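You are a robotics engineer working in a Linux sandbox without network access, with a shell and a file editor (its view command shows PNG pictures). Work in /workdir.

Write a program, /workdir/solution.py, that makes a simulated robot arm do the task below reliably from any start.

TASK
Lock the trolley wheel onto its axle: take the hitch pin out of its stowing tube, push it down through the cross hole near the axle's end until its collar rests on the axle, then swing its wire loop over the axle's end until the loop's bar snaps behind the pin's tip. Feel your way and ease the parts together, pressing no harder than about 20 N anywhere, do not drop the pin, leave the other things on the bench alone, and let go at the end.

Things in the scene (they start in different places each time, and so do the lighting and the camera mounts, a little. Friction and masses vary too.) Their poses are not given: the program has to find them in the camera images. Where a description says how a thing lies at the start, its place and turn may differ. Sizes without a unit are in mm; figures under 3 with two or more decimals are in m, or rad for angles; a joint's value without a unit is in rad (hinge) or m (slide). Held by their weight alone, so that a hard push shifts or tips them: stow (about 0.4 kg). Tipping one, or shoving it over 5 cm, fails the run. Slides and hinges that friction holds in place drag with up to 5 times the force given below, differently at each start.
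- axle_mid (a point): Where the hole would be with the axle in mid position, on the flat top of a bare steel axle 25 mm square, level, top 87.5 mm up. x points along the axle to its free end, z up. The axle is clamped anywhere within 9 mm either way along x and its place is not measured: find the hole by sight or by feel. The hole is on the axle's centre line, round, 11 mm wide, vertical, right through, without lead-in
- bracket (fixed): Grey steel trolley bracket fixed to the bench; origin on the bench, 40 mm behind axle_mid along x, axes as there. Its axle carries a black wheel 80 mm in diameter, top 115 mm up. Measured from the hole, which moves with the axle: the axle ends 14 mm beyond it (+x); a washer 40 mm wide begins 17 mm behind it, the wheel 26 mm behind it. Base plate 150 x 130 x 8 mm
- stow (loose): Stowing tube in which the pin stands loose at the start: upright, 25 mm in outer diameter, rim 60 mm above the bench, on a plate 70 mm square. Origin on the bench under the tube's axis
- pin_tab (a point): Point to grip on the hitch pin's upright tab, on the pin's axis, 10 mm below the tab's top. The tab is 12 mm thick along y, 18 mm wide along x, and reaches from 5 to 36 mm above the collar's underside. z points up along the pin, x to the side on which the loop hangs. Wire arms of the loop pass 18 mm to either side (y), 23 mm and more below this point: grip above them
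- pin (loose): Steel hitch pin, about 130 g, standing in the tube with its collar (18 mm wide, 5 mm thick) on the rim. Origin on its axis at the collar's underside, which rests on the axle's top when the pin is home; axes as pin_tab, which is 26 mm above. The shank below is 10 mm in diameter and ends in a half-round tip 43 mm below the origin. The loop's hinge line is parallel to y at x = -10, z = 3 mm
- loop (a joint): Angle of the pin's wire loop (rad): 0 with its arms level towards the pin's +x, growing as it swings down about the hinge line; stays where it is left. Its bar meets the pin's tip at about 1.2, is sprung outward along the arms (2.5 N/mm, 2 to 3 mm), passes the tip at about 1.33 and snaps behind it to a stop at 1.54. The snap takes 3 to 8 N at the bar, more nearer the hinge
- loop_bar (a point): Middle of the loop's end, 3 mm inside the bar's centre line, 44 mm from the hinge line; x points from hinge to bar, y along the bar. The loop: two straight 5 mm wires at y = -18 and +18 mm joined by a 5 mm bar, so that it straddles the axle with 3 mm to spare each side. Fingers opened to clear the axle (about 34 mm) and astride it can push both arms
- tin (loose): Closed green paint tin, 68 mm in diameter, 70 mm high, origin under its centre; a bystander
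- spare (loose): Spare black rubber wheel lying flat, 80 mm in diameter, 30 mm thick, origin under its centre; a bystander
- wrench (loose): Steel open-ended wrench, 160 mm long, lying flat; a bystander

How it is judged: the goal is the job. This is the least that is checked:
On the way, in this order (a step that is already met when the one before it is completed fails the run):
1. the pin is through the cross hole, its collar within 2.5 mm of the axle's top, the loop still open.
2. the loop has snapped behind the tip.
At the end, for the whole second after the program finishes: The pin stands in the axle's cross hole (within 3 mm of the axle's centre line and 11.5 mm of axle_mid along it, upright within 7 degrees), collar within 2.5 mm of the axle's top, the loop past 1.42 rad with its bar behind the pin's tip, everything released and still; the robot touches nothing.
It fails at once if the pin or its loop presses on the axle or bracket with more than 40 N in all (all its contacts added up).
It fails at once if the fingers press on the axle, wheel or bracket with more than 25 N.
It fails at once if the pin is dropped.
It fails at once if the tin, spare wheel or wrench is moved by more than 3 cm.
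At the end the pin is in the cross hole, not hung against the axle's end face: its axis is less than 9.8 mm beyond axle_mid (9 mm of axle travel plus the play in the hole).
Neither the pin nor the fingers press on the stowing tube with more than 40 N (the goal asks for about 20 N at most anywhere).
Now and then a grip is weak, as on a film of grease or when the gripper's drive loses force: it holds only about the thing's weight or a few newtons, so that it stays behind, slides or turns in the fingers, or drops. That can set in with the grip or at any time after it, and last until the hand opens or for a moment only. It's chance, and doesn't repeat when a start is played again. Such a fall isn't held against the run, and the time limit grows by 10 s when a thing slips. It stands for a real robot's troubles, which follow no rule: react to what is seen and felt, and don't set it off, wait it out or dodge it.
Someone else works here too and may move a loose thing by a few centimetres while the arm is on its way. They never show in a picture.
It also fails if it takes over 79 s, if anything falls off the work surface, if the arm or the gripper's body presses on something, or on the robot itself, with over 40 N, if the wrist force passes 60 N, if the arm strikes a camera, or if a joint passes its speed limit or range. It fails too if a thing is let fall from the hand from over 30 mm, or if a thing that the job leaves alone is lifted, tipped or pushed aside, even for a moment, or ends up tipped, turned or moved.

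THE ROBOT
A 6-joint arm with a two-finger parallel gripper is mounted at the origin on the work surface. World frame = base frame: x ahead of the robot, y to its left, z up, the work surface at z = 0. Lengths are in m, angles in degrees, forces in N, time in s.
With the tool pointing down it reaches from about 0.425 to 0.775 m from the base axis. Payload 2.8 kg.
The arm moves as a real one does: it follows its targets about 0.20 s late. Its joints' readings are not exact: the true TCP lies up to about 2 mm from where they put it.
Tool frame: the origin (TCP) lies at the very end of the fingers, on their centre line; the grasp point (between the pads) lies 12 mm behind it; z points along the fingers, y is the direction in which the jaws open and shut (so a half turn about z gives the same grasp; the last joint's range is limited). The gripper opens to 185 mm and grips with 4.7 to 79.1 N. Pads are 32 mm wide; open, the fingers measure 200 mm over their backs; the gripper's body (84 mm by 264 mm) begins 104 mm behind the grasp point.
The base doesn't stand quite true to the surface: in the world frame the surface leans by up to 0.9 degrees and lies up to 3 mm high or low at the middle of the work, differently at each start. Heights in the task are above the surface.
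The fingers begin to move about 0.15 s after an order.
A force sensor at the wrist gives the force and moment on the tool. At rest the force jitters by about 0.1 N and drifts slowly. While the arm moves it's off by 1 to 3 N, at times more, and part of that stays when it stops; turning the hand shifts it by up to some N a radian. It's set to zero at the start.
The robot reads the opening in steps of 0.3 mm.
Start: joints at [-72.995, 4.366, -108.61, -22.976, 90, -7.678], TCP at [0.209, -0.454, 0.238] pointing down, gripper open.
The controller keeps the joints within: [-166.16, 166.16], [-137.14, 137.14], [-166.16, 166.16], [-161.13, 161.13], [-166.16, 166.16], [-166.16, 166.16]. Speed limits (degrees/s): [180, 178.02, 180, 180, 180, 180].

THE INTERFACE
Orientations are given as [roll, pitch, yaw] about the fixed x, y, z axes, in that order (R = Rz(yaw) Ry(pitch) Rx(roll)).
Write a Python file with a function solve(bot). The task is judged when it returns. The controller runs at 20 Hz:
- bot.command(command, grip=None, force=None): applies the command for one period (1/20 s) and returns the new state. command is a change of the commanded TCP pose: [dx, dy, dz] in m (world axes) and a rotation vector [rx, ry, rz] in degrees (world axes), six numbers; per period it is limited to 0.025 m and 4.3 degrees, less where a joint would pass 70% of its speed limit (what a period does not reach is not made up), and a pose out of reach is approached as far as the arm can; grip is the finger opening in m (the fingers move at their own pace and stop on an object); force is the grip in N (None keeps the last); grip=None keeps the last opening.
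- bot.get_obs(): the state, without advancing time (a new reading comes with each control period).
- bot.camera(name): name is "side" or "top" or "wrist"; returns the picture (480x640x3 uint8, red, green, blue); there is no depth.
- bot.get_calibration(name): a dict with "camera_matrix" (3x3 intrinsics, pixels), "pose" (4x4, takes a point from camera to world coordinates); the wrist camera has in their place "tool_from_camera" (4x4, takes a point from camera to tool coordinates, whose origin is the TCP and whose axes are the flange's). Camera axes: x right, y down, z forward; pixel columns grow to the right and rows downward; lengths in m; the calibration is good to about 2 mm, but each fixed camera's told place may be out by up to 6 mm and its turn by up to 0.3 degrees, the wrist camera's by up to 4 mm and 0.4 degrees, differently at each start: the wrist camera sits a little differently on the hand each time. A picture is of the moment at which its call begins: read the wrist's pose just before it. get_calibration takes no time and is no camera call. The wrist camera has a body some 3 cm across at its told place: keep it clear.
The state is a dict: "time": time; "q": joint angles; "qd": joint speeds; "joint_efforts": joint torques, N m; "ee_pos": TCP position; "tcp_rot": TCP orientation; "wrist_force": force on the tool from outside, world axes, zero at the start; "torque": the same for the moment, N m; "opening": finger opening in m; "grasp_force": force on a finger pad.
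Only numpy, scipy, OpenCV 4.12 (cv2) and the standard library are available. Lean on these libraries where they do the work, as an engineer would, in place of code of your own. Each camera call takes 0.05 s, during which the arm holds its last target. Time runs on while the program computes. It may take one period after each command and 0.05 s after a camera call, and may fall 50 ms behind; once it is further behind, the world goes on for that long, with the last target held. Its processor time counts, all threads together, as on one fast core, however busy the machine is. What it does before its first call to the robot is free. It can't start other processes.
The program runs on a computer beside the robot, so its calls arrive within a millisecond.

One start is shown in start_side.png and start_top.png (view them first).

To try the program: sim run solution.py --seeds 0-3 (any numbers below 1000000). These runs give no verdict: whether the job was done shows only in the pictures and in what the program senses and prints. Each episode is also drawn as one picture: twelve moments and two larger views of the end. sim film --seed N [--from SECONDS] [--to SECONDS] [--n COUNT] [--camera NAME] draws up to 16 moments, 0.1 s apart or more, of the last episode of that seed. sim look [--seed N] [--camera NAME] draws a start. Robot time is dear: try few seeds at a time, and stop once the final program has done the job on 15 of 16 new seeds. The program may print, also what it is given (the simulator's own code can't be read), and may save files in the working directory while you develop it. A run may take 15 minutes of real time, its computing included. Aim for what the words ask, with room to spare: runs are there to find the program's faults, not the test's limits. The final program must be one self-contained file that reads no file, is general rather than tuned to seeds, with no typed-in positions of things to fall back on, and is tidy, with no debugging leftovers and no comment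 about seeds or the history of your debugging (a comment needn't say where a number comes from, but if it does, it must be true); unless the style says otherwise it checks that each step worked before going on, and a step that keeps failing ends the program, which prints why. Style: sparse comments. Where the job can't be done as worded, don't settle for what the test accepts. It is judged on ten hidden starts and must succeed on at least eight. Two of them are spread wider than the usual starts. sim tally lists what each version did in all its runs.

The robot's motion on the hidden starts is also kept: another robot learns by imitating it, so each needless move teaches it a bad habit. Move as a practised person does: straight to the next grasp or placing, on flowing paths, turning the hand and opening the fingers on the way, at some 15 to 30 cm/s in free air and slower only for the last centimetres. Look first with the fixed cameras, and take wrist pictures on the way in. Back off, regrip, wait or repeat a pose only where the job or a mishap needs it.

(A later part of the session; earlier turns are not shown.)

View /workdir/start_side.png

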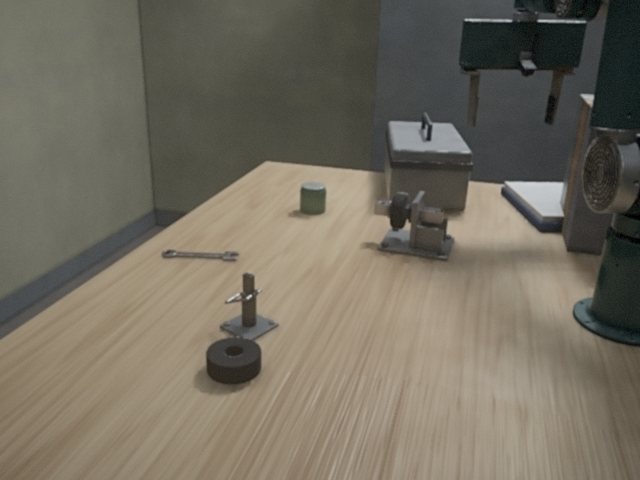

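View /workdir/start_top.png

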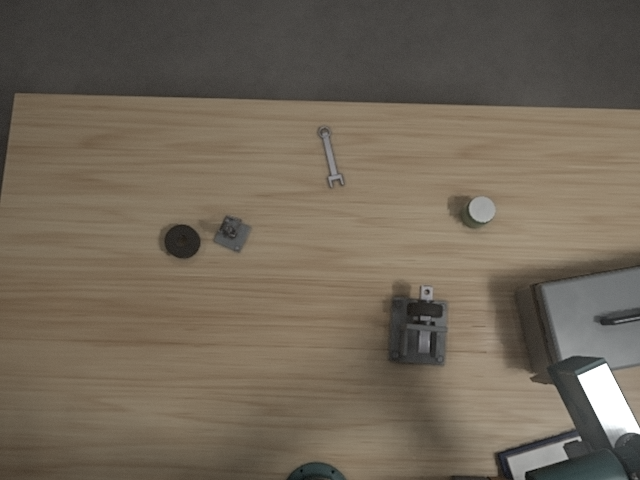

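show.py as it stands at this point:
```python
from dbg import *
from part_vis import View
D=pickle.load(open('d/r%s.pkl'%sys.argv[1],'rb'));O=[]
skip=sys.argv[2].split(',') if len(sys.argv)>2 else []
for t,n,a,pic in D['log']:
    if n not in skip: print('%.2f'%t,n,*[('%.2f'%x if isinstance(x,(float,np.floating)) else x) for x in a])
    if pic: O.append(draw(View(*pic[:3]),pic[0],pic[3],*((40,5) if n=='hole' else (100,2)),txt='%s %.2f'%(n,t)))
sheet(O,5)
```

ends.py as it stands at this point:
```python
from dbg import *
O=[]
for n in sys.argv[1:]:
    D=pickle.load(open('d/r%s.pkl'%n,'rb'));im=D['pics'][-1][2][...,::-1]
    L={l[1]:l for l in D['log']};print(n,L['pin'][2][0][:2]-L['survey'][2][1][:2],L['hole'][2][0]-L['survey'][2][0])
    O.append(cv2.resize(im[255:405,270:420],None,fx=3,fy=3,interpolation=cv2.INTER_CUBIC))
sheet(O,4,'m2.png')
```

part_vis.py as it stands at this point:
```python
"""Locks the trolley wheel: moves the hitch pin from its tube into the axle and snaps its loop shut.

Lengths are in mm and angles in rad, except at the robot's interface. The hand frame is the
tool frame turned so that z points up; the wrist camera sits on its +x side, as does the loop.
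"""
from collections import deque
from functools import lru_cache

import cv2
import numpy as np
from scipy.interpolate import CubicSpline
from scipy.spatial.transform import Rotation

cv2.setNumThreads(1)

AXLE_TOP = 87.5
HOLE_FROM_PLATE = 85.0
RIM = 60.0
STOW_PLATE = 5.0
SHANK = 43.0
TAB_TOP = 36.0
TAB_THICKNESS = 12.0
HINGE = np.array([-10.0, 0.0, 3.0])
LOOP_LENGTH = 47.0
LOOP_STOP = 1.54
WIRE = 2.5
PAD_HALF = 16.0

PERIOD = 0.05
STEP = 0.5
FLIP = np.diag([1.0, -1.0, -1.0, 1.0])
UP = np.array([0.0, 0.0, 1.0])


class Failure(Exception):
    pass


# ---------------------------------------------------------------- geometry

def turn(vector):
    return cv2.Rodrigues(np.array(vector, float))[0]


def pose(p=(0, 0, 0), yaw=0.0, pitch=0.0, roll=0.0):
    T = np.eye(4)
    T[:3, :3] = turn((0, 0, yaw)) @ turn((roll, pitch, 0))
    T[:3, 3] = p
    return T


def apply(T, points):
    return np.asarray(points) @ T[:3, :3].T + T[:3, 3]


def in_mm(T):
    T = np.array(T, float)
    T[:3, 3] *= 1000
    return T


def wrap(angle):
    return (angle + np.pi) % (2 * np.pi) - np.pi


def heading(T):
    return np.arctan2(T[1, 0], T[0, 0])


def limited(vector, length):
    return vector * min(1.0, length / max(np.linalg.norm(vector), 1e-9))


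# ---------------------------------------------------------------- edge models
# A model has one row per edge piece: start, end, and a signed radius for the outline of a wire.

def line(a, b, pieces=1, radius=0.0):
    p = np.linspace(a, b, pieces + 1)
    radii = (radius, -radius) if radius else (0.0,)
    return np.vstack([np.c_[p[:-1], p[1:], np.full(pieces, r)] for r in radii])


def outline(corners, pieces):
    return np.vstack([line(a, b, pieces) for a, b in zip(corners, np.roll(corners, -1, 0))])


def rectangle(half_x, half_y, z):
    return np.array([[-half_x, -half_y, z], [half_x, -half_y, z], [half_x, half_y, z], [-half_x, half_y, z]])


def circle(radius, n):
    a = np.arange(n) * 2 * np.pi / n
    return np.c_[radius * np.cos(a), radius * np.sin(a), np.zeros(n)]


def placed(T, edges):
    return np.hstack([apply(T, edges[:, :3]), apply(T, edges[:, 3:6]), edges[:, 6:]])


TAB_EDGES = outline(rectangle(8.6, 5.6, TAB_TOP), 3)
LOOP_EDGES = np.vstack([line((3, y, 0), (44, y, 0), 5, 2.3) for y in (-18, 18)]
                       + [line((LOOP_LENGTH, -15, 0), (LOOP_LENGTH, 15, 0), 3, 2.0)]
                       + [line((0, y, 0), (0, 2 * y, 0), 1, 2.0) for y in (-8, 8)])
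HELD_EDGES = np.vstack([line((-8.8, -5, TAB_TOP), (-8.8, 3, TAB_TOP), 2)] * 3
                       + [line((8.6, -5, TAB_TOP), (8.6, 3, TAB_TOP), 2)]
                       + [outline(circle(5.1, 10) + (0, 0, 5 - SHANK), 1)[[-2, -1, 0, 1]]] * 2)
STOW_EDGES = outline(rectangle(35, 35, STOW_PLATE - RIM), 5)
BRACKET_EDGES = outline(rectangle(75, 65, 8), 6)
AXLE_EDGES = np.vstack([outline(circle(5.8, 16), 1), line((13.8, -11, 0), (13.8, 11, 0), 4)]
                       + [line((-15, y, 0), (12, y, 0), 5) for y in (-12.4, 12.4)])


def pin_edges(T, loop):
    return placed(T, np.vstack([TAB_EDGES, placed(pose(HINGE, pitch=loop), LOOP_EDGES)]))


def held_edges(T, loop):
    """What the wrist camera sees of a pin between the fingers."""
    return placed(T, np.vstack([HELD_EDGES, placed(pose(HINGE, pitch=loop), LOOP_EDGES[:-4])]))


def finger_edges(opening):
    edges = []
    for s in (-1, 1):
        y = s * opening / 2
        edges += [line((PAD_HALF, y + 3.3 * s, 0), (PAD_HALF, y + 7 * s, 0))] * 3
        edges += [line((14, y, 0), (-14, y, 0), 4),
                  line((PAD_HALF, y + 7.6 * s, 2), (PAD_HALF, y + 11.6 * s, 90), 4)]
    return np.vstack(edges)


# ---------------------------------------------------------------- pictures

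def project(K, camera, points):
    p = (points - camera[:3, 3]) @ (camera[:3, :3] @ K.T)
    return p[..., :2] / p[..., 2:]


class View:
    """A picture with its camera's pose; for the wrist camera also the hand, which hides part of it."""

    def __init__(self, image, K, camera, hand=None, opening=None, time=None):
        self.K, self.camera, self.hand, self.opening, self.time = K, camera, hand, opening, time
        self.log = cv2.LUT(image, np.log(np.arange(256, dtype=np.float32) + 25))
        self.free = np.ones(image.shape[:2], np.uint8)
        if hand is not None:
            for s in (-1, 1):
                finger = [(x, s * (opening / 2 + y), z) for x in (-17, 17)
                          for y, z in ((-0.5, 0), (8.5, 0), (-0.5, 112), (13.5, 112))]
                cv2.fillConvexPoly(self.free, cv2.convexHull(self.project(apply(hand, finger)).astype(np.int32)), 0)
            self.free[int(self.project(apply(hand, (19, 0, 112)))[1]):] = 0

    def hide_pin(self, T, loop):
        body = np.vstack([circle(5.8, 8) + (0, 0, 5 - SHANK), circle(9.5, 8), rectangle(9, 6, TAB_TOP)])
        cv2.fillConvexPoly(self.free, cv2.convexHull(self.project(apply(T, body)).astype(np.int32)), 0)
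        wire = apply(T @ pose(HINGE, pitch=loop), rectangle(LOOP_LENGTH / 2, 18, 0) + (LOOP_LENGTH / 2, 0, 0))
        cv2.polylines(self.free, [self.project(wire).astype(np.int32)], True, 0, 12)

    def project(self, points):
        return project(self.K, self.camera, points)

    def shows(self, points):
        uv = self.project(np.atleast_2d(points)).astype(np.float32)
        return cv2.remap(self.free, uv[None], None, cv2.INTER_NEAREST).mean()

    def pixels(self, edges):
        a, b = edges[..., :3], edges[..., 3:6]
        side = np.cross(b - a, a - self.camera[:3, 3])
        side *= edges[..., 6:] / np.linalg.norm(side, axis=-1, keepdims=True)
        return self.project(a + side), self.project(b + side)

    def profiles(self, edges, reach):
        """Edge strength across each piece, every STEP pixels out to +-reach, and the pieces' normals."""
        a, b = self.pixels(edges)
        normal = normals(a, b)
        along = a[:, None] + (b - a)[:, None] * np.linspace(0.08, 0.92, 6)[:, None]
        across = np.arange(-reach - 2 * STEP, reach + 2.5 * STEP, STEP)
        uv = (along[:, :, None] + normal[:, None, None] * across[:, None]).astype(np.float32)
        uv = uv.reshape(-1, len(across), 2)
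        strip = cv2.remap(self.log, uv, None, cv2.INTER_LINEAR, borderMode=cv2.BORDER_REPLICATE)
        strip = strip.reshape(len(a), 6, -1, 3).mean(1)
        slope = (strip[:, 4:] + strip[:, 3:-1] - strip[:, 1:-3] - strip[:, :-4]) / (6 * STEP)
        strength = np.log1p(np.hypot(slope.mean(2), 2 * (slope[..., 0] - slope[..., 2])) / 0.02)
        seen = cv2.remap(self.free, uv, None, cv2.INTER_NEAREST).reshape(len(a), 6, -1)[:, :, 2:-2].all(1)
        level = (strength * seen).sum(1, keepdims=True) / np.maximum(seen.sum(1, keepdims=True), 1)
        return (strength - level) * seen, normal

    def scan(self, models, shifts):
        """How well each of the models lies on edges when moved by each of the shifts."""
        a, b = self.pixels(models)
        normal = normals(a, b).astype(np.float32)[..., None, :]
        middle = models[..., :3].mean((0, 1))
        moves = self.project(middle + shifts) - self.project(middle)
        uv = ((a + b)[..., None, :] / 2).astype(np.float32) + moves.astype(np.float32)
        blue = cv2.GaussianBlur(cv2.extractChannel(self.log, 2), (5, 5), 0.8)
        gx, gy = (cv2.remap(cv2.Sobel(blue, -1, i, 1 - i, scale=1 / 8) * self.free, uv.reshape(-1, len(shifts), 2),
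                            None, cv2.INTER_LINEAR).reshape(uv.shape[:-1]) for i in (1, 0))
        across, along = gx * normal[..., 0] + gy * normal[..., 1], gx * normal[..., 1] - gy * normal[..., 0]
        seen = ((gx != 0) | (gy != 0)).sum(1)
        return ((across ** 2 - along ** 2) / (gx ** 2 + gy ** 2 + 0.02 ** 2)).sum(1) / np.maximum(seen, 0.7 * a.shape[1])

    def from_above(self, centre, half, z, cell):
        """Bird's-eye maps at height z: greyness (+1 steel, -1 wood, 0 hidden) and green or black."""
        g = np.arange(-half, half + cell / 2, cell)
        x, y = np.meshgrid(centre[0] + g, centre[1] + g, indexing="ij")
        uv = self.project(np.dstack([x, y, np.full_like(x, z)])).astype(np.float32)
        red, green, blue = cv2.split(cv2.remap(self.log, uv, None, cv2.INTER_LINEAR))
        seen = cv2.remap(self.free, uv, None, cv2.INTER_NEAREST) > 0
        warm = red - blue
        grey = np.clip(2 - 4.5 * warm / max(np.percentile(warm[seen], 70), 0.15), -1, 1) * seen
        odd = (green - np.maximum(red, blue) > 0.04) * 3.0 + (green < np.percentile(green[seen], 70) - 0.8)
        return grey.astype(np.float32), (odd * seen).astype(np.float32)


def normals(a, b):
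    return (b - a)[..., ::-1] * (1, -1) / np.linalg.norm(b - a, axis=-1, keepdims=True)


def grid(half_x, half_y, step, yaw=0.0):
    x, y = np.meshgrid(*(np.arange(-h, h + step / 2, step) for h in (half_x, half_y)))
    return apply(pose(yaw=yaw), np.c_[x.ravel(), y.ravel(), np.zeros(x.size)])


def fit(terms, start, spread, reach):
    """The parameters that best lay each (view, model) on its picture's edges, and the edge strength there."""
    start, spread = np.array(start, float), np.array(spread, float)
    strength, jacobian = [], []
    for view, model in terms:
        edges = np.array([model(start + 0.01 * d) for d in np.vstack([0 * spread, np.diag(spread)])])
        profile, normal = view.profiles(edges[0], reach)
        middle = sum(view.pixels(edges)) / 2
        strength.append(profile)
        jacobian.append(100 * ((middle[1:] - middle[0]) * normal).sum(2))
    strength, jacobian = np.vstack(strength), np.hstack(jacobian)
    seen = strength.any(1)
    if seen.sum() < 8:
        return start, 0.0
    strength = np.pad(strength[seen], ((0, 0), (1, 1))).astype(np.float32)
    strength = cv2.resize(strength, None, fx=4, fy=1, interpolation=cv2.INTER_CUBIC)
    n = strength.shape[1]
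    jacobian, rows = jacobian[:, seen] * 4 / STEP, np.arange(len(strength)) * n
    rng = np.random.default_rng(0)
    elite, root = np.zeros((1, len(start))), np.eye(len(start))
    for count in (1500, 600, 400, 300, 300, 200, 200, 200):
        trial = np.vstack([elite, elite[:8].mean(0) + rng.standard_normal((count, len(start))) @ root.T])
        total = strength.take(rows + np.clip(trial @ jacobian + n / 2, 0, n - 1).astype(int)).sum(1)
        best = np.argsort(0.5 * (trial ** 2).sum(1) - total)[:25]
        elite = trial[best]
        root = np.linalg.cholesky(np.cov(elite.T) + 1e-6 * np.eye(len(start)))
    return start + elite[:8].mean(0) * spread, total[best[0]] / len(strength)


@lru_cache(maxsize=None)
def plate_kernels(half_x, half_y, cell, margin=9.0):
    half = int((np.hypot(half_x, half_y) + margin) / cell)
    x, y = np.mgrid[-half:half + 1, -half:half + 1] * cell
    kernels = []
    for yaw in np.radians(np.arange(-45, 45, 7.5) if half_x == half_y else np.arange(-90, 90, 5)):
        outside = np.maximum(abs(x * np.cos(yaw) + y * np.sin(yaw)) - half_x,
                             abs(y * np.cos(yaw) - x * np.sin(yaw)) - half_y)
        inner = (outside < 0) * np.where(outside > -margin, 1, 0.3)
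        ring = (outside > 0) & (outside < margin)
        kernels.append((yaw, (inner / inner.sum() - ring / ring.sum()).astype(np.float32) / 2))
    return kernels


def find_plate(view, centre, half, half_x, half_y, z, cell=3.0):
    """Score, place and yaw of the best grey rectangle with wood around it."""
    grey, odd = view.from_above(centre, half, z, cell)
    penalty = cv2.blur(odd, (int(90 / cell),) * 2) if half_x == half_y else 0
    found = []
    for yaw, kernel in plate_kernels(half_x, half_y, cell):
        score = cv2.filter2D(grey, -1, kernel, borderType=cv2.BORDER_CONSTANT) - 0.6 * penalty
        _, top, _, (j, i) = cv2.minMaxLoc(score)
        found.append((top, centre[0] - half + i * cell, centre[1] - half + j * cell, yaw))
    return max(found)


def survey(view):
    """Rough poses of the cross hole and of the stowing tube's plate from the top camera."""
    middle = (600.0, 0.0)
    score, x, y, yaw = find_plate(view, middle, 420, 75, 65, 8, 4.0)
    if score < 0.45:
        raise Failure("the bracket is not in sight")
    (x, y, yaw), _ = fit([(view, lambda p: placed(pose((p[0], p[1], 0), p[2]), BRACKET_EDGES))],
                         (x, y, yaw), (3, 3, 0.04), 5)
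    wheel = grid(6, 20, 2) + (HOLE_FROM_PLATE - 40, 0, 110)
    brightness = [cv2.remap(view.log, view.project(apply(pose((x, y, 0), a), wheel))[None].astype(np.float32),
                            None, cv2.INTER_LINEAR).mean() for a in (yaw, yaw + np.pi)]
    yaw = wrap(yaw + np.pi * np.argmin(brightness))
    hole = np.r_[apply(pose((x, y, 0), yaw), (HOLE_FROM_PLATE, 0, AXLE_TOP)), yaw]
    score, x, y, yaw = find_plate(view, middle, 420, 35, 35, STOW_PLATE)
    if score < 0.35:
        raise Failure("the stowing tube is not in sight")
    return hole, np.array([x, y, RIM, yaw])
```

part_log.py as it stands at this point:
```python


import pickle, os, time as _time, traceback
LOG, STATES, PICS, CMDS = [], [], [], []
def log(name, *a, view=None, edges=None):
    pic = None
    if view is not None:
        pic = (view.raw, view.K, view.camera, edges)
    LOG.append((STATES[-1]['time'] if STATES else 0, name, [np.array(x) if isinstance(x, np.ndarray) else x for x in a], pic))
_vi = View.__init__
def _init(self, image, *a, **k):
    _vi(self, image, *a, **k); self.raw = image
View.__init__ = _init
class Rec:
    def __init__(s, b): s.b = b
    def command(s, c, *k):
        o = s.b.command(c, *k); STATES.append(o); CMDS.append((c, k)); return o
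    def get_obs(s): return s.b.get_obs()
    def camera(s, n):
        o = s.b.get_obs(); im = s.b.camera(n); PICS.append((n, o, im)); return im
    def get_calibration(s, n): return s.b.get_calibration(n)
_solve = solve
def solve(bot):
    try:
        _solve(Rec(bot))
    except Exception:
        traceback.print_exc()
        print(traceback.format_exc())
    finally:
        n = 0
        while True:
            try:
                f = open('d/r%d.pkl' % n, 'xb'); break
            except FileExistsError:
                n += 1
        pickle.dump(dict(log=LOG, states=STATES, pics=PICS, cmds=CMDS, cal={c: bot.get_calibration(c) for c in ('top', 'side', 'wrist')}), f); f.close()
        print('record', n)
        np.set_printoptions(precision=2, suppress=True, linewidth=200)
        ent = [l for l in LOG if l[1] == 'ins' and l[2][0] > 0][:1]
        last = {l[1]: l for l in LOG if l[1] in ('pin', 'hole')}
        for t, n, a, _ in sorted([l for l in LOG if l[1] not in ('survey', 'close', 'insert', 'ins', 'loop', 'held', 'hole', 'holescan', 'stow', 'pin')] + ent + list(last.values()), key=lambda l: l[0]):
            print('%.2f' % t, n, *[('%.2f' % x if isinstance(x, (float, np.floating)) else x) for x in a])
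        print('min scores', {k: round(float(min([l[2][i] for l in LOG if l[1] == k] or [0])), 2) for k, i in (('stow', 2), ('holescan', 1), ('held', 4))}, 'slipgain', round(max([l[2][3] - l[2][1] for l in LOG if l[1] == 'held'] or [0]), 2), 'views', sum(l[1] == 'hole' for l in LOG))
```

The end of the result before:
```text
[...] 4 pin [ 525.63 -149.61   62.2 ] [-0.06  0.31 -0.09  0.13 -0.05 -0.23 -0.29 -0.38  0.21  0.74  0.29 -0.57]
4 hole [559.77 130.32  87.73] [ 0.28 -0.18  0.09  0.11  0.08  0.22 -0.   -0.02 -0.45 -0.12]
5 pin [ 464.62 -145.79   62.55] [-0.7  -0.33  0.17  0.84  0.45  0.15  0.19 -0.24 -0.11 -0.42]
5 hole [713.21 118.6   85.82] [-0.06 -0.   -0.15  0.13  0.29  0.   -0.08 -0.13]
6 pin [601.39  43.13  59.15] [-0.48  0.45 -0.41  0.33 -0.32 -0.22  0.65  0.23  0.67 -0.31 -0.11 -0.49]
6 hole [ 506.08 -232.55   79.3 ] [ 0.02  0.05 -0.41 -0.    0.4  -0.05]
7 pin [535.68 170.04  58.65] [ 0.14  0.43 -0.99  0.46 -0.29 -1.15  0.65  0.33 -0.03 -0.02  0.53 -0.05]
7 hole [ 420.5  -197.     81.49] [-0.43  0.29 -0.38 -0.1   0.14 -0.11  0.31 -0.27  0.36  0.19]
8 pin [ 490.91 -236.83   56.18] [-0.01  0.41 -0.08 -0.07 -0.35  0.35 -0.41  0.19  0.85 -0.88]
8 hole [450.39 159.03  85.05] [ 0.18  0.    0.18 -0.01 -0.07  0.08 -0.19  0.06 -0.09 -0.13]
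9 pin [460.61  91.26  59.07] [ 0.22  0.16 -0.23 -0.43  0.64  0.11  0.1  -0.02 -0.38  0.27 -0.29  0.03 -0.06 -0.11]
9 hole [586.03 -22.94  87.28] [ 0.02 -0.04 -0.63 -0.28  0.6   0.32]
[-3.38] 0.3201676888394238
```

```bash
cd /workdir; python3 - <<'E'
s=open('part_vis.py').read()
s=s.replace("""        edges += [line((PAD_HALF, y + 3.3 * s, 0), (PAD_HALF, y + 7 * s, 0))] * 3
        edges += [line((14, y, 0), (-14, y, 0), 4),
                  line((PAD_HALF, y + 7.6 * s, 2), (PAD_HALF, y + 11.6 * s, 90), 4)]""","""        edges += [line((PAD_HALF, y + 3.3 * s, 2), (PAD_HALF, y + 7 * s, 2))] * 3
        edges += [line((14, y, 2), (-14, y, 2), 4),
                  line((PAD_HALF, y + 7.6 * s, 4), (PAD_HALF, y + 11.6 * s, 92), 4)]""")
open('part_vis.py','w').write(s)
s=open('part_log.py').read()
s=s.replace("('survey', 'close',","('cal', 'close',")
open('part_log.py','w').write(s)
E
cat part_vis.py part_act.py part_log.py > dev.py; sim run dev.py --seeds 10-17 | grep -v drawn
```

```text
seed 10: ran (15.5 s)
  peaks (forces smoothed over 0.04 s; joint_speed as a share of its limit): {'wrist_N': 9.11, 'joint_speed': 0.36}
  printed:
    record 10
    0.00 survey [693.03 125.12  87.5   -0.35] [ 564. -252.   60.    0.]
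    2.65 pin [ 566.   -252.84   59.17    0.13    0.4     0.03   -0.32    0.28] 0.51
    3.50 gripped [  0.57  -0.29 -14.56] 11.86 19.96
    6.20 hole [699.36 124.13  87.81  -0.36] 1.14
    7.30 ins 0.34 3.37 [-0.05 -0.28  0.  ] [-0.2   0.25] [-0.07  0.45 -3.04]
    9.40 seat 42.28 [ 0.89 -0.52] [  0.18   0.26 -13.45   0.02]
    12.70 snap 1.61 0.47 4.58 True
    min scores {'stow': 0.62, 'holescan': 0.87, 'held': 0.59} slipgain 0.27 views 4
seed 11: ran (16.85 s)
  peaks (forces smoothed over 0.04 s; joint_speed as a share of its limit): {'wrist_N': 15.32, 'joint_speed': 0.22}
  printed:
    record 13
    0.00 survey [440.54  84.45  87.5   -0.46] [ 573.   -174.     60.     -0.79]
    2.65 pin [ 581.76 -173.92   56.13   -0.63    0.12   -0.82   -0.2    -0.09] 0.43
    3.60 gripped [  0.59   0.26 -14.83] 11.86 19.98
    6.80 hole [442.04  86.9   88.19  -0.47] 0.91
    7.55 ins 0.28 3.31 [-0.26 -0.17  0.06] [0.3 0.6] [-0.22 -0.94 -3.03]
    10.80 seat 48.59 [-0.28  1.15] [  0.32   0.14 -13.89  -0.01]
    14.05 snap 1.58 1.74 1.67 True
    min scores {'stow': 0.48, 'holescan': 0.88, 'held': 0.58} slipgain 0.33 views 4
seed 12: ran (17.25 s)
  peaks (forces smoothed over 0.04 s; joint_speed as a share of its limit): {'wrist_N': 9.52, 'joint_speed': 0.3}
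  printed:
    record 12
    0.00 survey [ 609.11 -243.04   87.5    -0.33] [429.   249.    60.    -0.13]
    3.90 pin [429.09 246.8   59.76  -0.54   0.13  -0.09   0.27  -0.08] 0.54
    4.90 gripped [  0.13   0.58 -14.64] 11.86 19.97
    8.35 hole [ 608.63 -245.55   90.71   -0.33] 1.15
    9.25 ins 0.36 3.30 [ 0.06 -0.17  0.18] [-0.36 -0.18] [ 0.24  1.11 -2.94]
    11.15 seat 41.57 [0.39 0.3 ] [  0.15   0.33 -14.92  -0.  ]
    14.40 snap 1.60 0.89 5.53 True
    min scores {'stow': 0.61, 'holescan': 0.88, 'held': 0.62} slipgain 0.08 views 4
seed 13: ran (17.56 s, 0.06 s of it while the program computed)
  peaks (forces smoothed over 0.04 s; joint_speed as a share of its limit): {'wrist_N': 10.22, 'joint_speed': 0.47}
  printed:
    record 11
    0.00 survey [ 531.7  -219.2    87.5    -0.25] [573.   225.    60.    -0.39]
    4.01 pin [571.03 220.09  61.54  -0.88   0.25  -0.38   0.06   0.13] 0.61
    4.96 gripped [ -0.24   0.03 -14.67] 11.86 19.99
    7.91 hole [ 536.58 -224.14   88.96   -0.23] 0.94
    8.96 ins 0.48 3.40 [-0.45 -0.26  0.04] [0.11 0.09] [-0.23  0.41 -2.92]
    11.41 seat 44.28 [-0.62 -0.44] [ -0.71  -0.28 -14.54   0.  ]
    14.76 snap 1.62 0.96 3.49 True
    min scores {'stow': 0.69, 'holescan': 0.81, 'held': 0.55} slipgain 0.08 views 4
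seed 14: ran (16.47 s, 0.07 s of it while the program computed)
  peaks (forces smoothed over 0.04 s; joint_speed as a share of its limit): {'wrist_N': 10.89, 'joint_speed': 0.37}
  printed:
    record 14
    0.00 survey [630.23 -14.49  87.5    0.37] [654.   195.    60.     0.65]
    4.08 pin [656.2  189.96  60.16   0.83   0.35   0.65   0.32   0.06] 0.49
    5.12 gripped [  0.46  -0.04 -14.79] 11.86 19.96
    8.07 hole [631.72 -22.09  85.1    0.36] 0.87
    8.93 ins 0.36 3.56 [0.67 1.47 0.91] [0.32 0.26] [-0.53  0.21 -3.19]
    10.47 seat 39.72 [0.77 0.78] [  0.34   0.53 -15.09   0.  ]
    13.68 snap 1.59 0.84 5.62 True
    min scores {'stow': 0.54, 'holescan': 0.78, 'held': 0.48} slipgain 0.11 views 4
seed 15: ran (17.7 s, 0.05 s of it while the program computed)
  peaks (forces smoothed over 0.04 s; joint_speed as a share of its limit): {'wrist_N': 11.02, 'joint_speed': 0.35}
  printed:
    record 16
    0.00 survey [472.25  90.75  87.5   -0.45] [ 600. -222.   60.    0.]
    3.20 pin [ 600.39 -227.2    54.33    0.01    0.46   -0.07   -0.13    0.16] 0.46
    4.00 gripped [  1.29  -0.77 -14.87] 11.86 19.90
    7.45 hole [467.84  89.21  90.52  -0.45] 0.73
    8.15 ins 0.18 3.25 [-0.17  0.15  0.2 ] [ 0.01 -1.28] [-0.18  0.99 -3.08]
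    11.60 seat 49.33 [-0.89  0.55] [  0.51   0.16 -15.85   0.01]
    14.90 snap 1.60 2.11 1.79 True
    min scores {'stow': 0.31, 'holescan': 0.58, 'held': 0.59} slipgain 0.22 views 4
seed 16: ran (15.6 s)
  peaks (forces smoothed over 0.04 s; joint_speed as a share of its limit): {'wrist_N': 29.66, 'joint_speed': 0.24}
  printed:
    Stopped: the loop did not reach its stop
    record 15
    0.00 survey [ 639.22 -275.61   87.5    -0.18] [423.   186.    60.     0.65]
    3.75 pin [425.81 190.21  60.69   0.26   0.34   0.65  -0.31  -0.35] 0.47
    4.70 gripped [  0.5    0.24 -14.59] 11.86 19.95
    8.15 hole [ 652.85 -270.53   92.44   -0.15] 0.87
    8.90 ins 0.04 3.11 [ 0.25 -0.38  0.04] [-0.84 -1.74] [ 0.65  2.7  -3.06]
    11.15 seat 43.12 [0.69 0.41] [  1.05  -0.1  -12.57   0.01]
    12.80 snap 1.05 1.12 0.00 False
    min scores {'stow': 0.59, 'holescan': 0.8, 'held': 0.51} slipgain 0.29 views 5
seed 17: ran (17.68 s, 0.08 s of it while the program computed)
  peaks (forces smoothed over 0.04 s; joint_speed as a share of its limit): {'wrist_N': 10.84, 'joint_speed': 0.23}
  printed:
    record 17
    0.00 survey [523.96 150.83  87.5   -0.15] [447.   -24.    60.     0.39]
    3.83 gripped [ -0.17   0.28 -14.67] 11.86 19.92
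    4.38 lost 4.99
    5.13 pin [455.16 -32.76  59.87  -0.09   0.45   0.4    0.08   0.15] 0.76
    6.18 gripped [  1.03  -0.16 -14.67] 11.86 20.00
    7.88 hole [537.43 142.98  91.65  -0.14] 1.07
    9.13 ins 0.54 3.48 [ 0.22 -0.23  0.32] [-0.29  0.29] [-0.07  0.43 -2.95]
    11.63 seat 45.08 [ 0.24 -0.11] [  1.08   0.12 -14.65  -0.  ]
    14.88 snap 1.58 2.63 1.21 True
    min scores {'stow': 0.59, 'holescan': 0.87, 'held': 0.5} slipgain 0.13 views 3
8 run
```

```bash
cd /workdir; python3 show.py 15 stow,ins | tail -85; cp m.png m3.png; python3 ends.py 10 11 12 13 14 15 16 17
```

View /workdir/m3.png

View /workdir/m2.png

```text
0.00 survey [ 639.22 -275.61   87.5    -0.18] [423.   186.    60.     0.65]
1.15 cal [ 3.24 -0.5  -1.96 -0.  ] 1.57
2.50 pin [425.47 190.22  60.42   0.22   0.34   0.66  -0.04  -0.03] 0.56
2.75 pin [426.06 189.75  61.35   0.24   0.38   0.64  -0.08  -0.04] 0.56
3.00 pin [425.87 189.5   61.75   0.21   0.35   0.66  -0.24  -0.07] 0.56
3.25 pin [426.16 189.25  62.28   0.22   0.36   0.65  -0.33  -0.05] 0.54
3.50 pin [426.12 189.46  61.61   0.21   0.36   0.65  -0.08  -0.15] 0.49
3.75 pin [425.81 190.21  60.69   0.26   0.34   0.65  -0.31  -0.35] 0.47
4.35 close
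4.70 gripped [  0.5    0.24 -14.59] 11.86 19.95
4.75 held [  0.29  -0.17 -14.48   0.     0.32] 0.35 [ -0.23  -0.05 -11.81   0.05   0.33] 0.59 0.57
5.00 held [ -0.22   0.01 -11.75   0.05   0.32] 0.45 [ -0.79   0.02 -15.86   0.02   0.35] 0.54 0.64
5.25 held [ -0.52  -0.07 -11.73   0.05   0.31] 0.50 [ -0.12   0.07 -10.12   0.06   0.32] 0.54 0.53
5.50 held [ -0.35  -0.04 -11.79   0.05   0.32] 0.56 [ -0.45  -0.04 -12.21   0.05   0.32] 0.56 0.65
5.75 held [ -0.13  -0.14 -11.77   0.05   0.33] 0.67 [ -0.31  -0.19 -12.43   0.03   0.34] 0.72 0.70
6.00 held [ -0.16  -0.1  -11.81   0.05   0.33] 0.71 [ -0.76  -0.13 -13.58  -0.02   0.35] 0.83 0.72
6.25 held [ -0.15  -0.17 -11.79   0.05   0.33] 0.82 [  0.82  -0.1  -12.48   0.02   0.33] 0.86 0.73
6.50 held [ -0.09  -0.16 -11.8    0.05   0.33] 0.81 [  0.21  -0.06 -12.25  -0.01   0.34] 0.89 0.73
6.75 held [ -0.09  -0.17 -11.78   0.05   0.34] 0.81 [  0.96  -0.08 -12.03   0.02   0.34] 0.91 0.74
7.00 held [  0.01  -0.15 -11.81   0.05   0.34] 0.69 [  0.98  -0.08 -12.08   0.01   0.35] 0.83 0.65
7.10 holescan 1.00 0.95 [13.91  2.79  0.  ]
7.15 hole [ 652.87 -271.73   89.56   -0.18] 1.18
7.25 held [ -0.09  -0.13 -11.69   0.05   0.34] 0.56 [  1.04  -0.08 -12.13   0.02   0.34] 0.64 0.51
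7.35 holescan 1.00 0.84 [-1.11  0.61  0.  ]
7.40 hole [ 652.83 -270.29   92.91   -0.17] 1.15
7.50 held [  0.04  -0.23 -11.71   0.05   0.35] 0.44 [  1.26  -0.15 -12.53   0.01   0.34] 0.73 0.55
7.60 holescan 0.93 0.89 [0.5 0.  0. ]
7.65 hole [ 653.08 -270.55   92.46   -0.16] 1.02
7.75 held [  1.04  -0.16 -12.54   0.01   0.35] 0.66 [  0.81  -0.24 -13.51   0.01   0.35] 0.66 0.76
7.85 holescan 0.70 0.80 [-1.  -0.5  0. ]
7.90 hole [ 652.9  -270.45   92.57   -0.16] 0.93
8.00 held [  1.03  -0.01 -12.59   0.01   0.36] 0.60 [  0.72  -0.08 -13.73   0.     0.36] 0.61 0.71
8.10 holescan 0.87 0.82 [ 0.5 -0.5  0. ]
8.10 insert
8.15 hole [ 652.85 -270.53   92.44   -0.15] 0.87
8.25 held [  1.01  -0.13 -12.57   0.01   0.37] 0.58 [  0.94  -0.13 -12.93   0.01   0.37] 0.58 0.61
11.15 seat 43.12 [0.69 0.41] [  1.05  -0.1  -12.57   0.01]
11.35 loop 0.30 -1.98 [ 3.49  4.86 -4.35] [-6.72  1.11  9.32]
11.40 loop 0.30 -1.97 [ 3.47  3.64 -4.07] [-6.67  1.12  9.35]
11.45 loop 0.30 -1.97 [ 1.97  1.42 -1.97] [-6.66  1.08  9.38]
11.50 loop 0.30 -1.98 [-0.12 -0.08  0.16] [-6.7   1.11  9.15]
11.55 loop 0.30 -2.03 [-0.29  0.1  -0.09] [-7.    1.22  8.48]
11.60 loop 0.30 -2.02 [-0.5  -0.06 -0.42] [-6.75  1.13  8.15]
11.65 loop 0.30 -1.87 [-0.4  -0.09 -0.43] [-5.37  0.49  8.8 ]
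11.70 loop 0.30 -1.64 [ 0.07 -0.05 -0.03] [-3.22 -0.51  9.87]
11.75 loop 0.30 -1.39 [ 0.02 -0.67  0.47] [-0.5  -1.62 10.99]
11.80 loop 0.30 -1.13 [ 0.23 -0.15  0.25] [ 2.8  -2.28 11.83]
11.85 loop 0.30 -0.91 [ 0.35 -0.03  0.43] [ 6.41 -2.51 12.22]
11.90 loop 0.30 -0.71 [0.39 0.41 0.49] [10.1  -2.58 12.05]
11.95 loop 0.30 -0.55 [-0.14  0.47 -0.07] [13.86 -2.5  11.41]
12.00 loop 0.30 -0.41 [-0.27  0.22  0.03] [17.61 -2.42 10.32]
12.05 loop 0.30 -0.28 [-0.16 -0.06  0.05] [21.39 -2.3   8.77]
12.10 loop 0.30 -0.17 [ 0.49  0.18 -0.14] [25.07 -2.16  6.72]
12.15 loop 0.30 -0.06 [-0.02 -0.54 -0.4 ] [28.5  -2.06  4.17]
12.20 loop 0.41 0.04 [ 0.4  -0.62  0.28] [31.41 -1.83  1.11]
12.25 loop 0.52 0.16 [0.88 0.11 0.88] [32.9  -1.17 -2.73]
12.30 loop 0.63 0.29 [-0.5   0.22 -2.45] [33.03 -0.31 -7.22]
12.35 loop 0.74 0.35 [ 0.38 -0.15  0.11] [34.33 -0.12 -9.74]
12.40 loop 0.84 0.40 [ 0.78 -0.79  0.81] [ 34.98  -0.04 -12.02]
12.45 loop 0.92 0.49 [ 0.71 -0.91  0.76] [ 33.99   0.23 -15.1 ]
12.50 loop 0.99 0.60 [ 1.02 -1.42  0.85] [ 32.05   0.77 -18.7 ]
12.55 loop 1.04 0.72 [ 1.22 -1.56  0.19] [ 29.62   1.48 -22.61]
12.60 loop 1.08 0.84 [ 0.08 -1.51 -0.26] [ 27.07   2.35 -26.53]
12.65 loop 1.12 0.94 [ 0.5  -1.44 -0.25] [ 24.74   3.06 -29.95]
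12.70 loop 1.14 1.02 [ 0.96 -1.04 -0.46] [ 22.78   3.69 -32.64]
12.75 loop 1.16 1.04 [ 6.35 -1.44  2.53] [ 22.21   3.79 -33.29]
12.80 loop 1.19 1.05 [21.07 -2.09 -8.9 ] [ 22.07   3.79 -33.14]
12.80 snap 1.05 1.12 0.00 False
10 [ 2.   -0.84] [ 6.33 -0.99  0.31 -0.  ]
11 [-1.97 -4.91] [ 4.88 -4.94  1.46  0.02]
12 [ 0.09 -2.2 ] [-0.48 -2.51  3.21  0.  ]
13 [8.76 0.08] [ 1.49  2.45  0.69 -0.01]
14 [ 2.2  -5.04] [ 1.49 -7.59 -2.4  -0.  ]
15 [2.81 4.21] [13.63  5.09  4.94  0.03]
16 [ 0.39 -5.2 ] [-4.41 -1.54  3.02  0.  ]
17 [ 8.16 -8.76] [13.47 -7.86  4.15  0.01]
```

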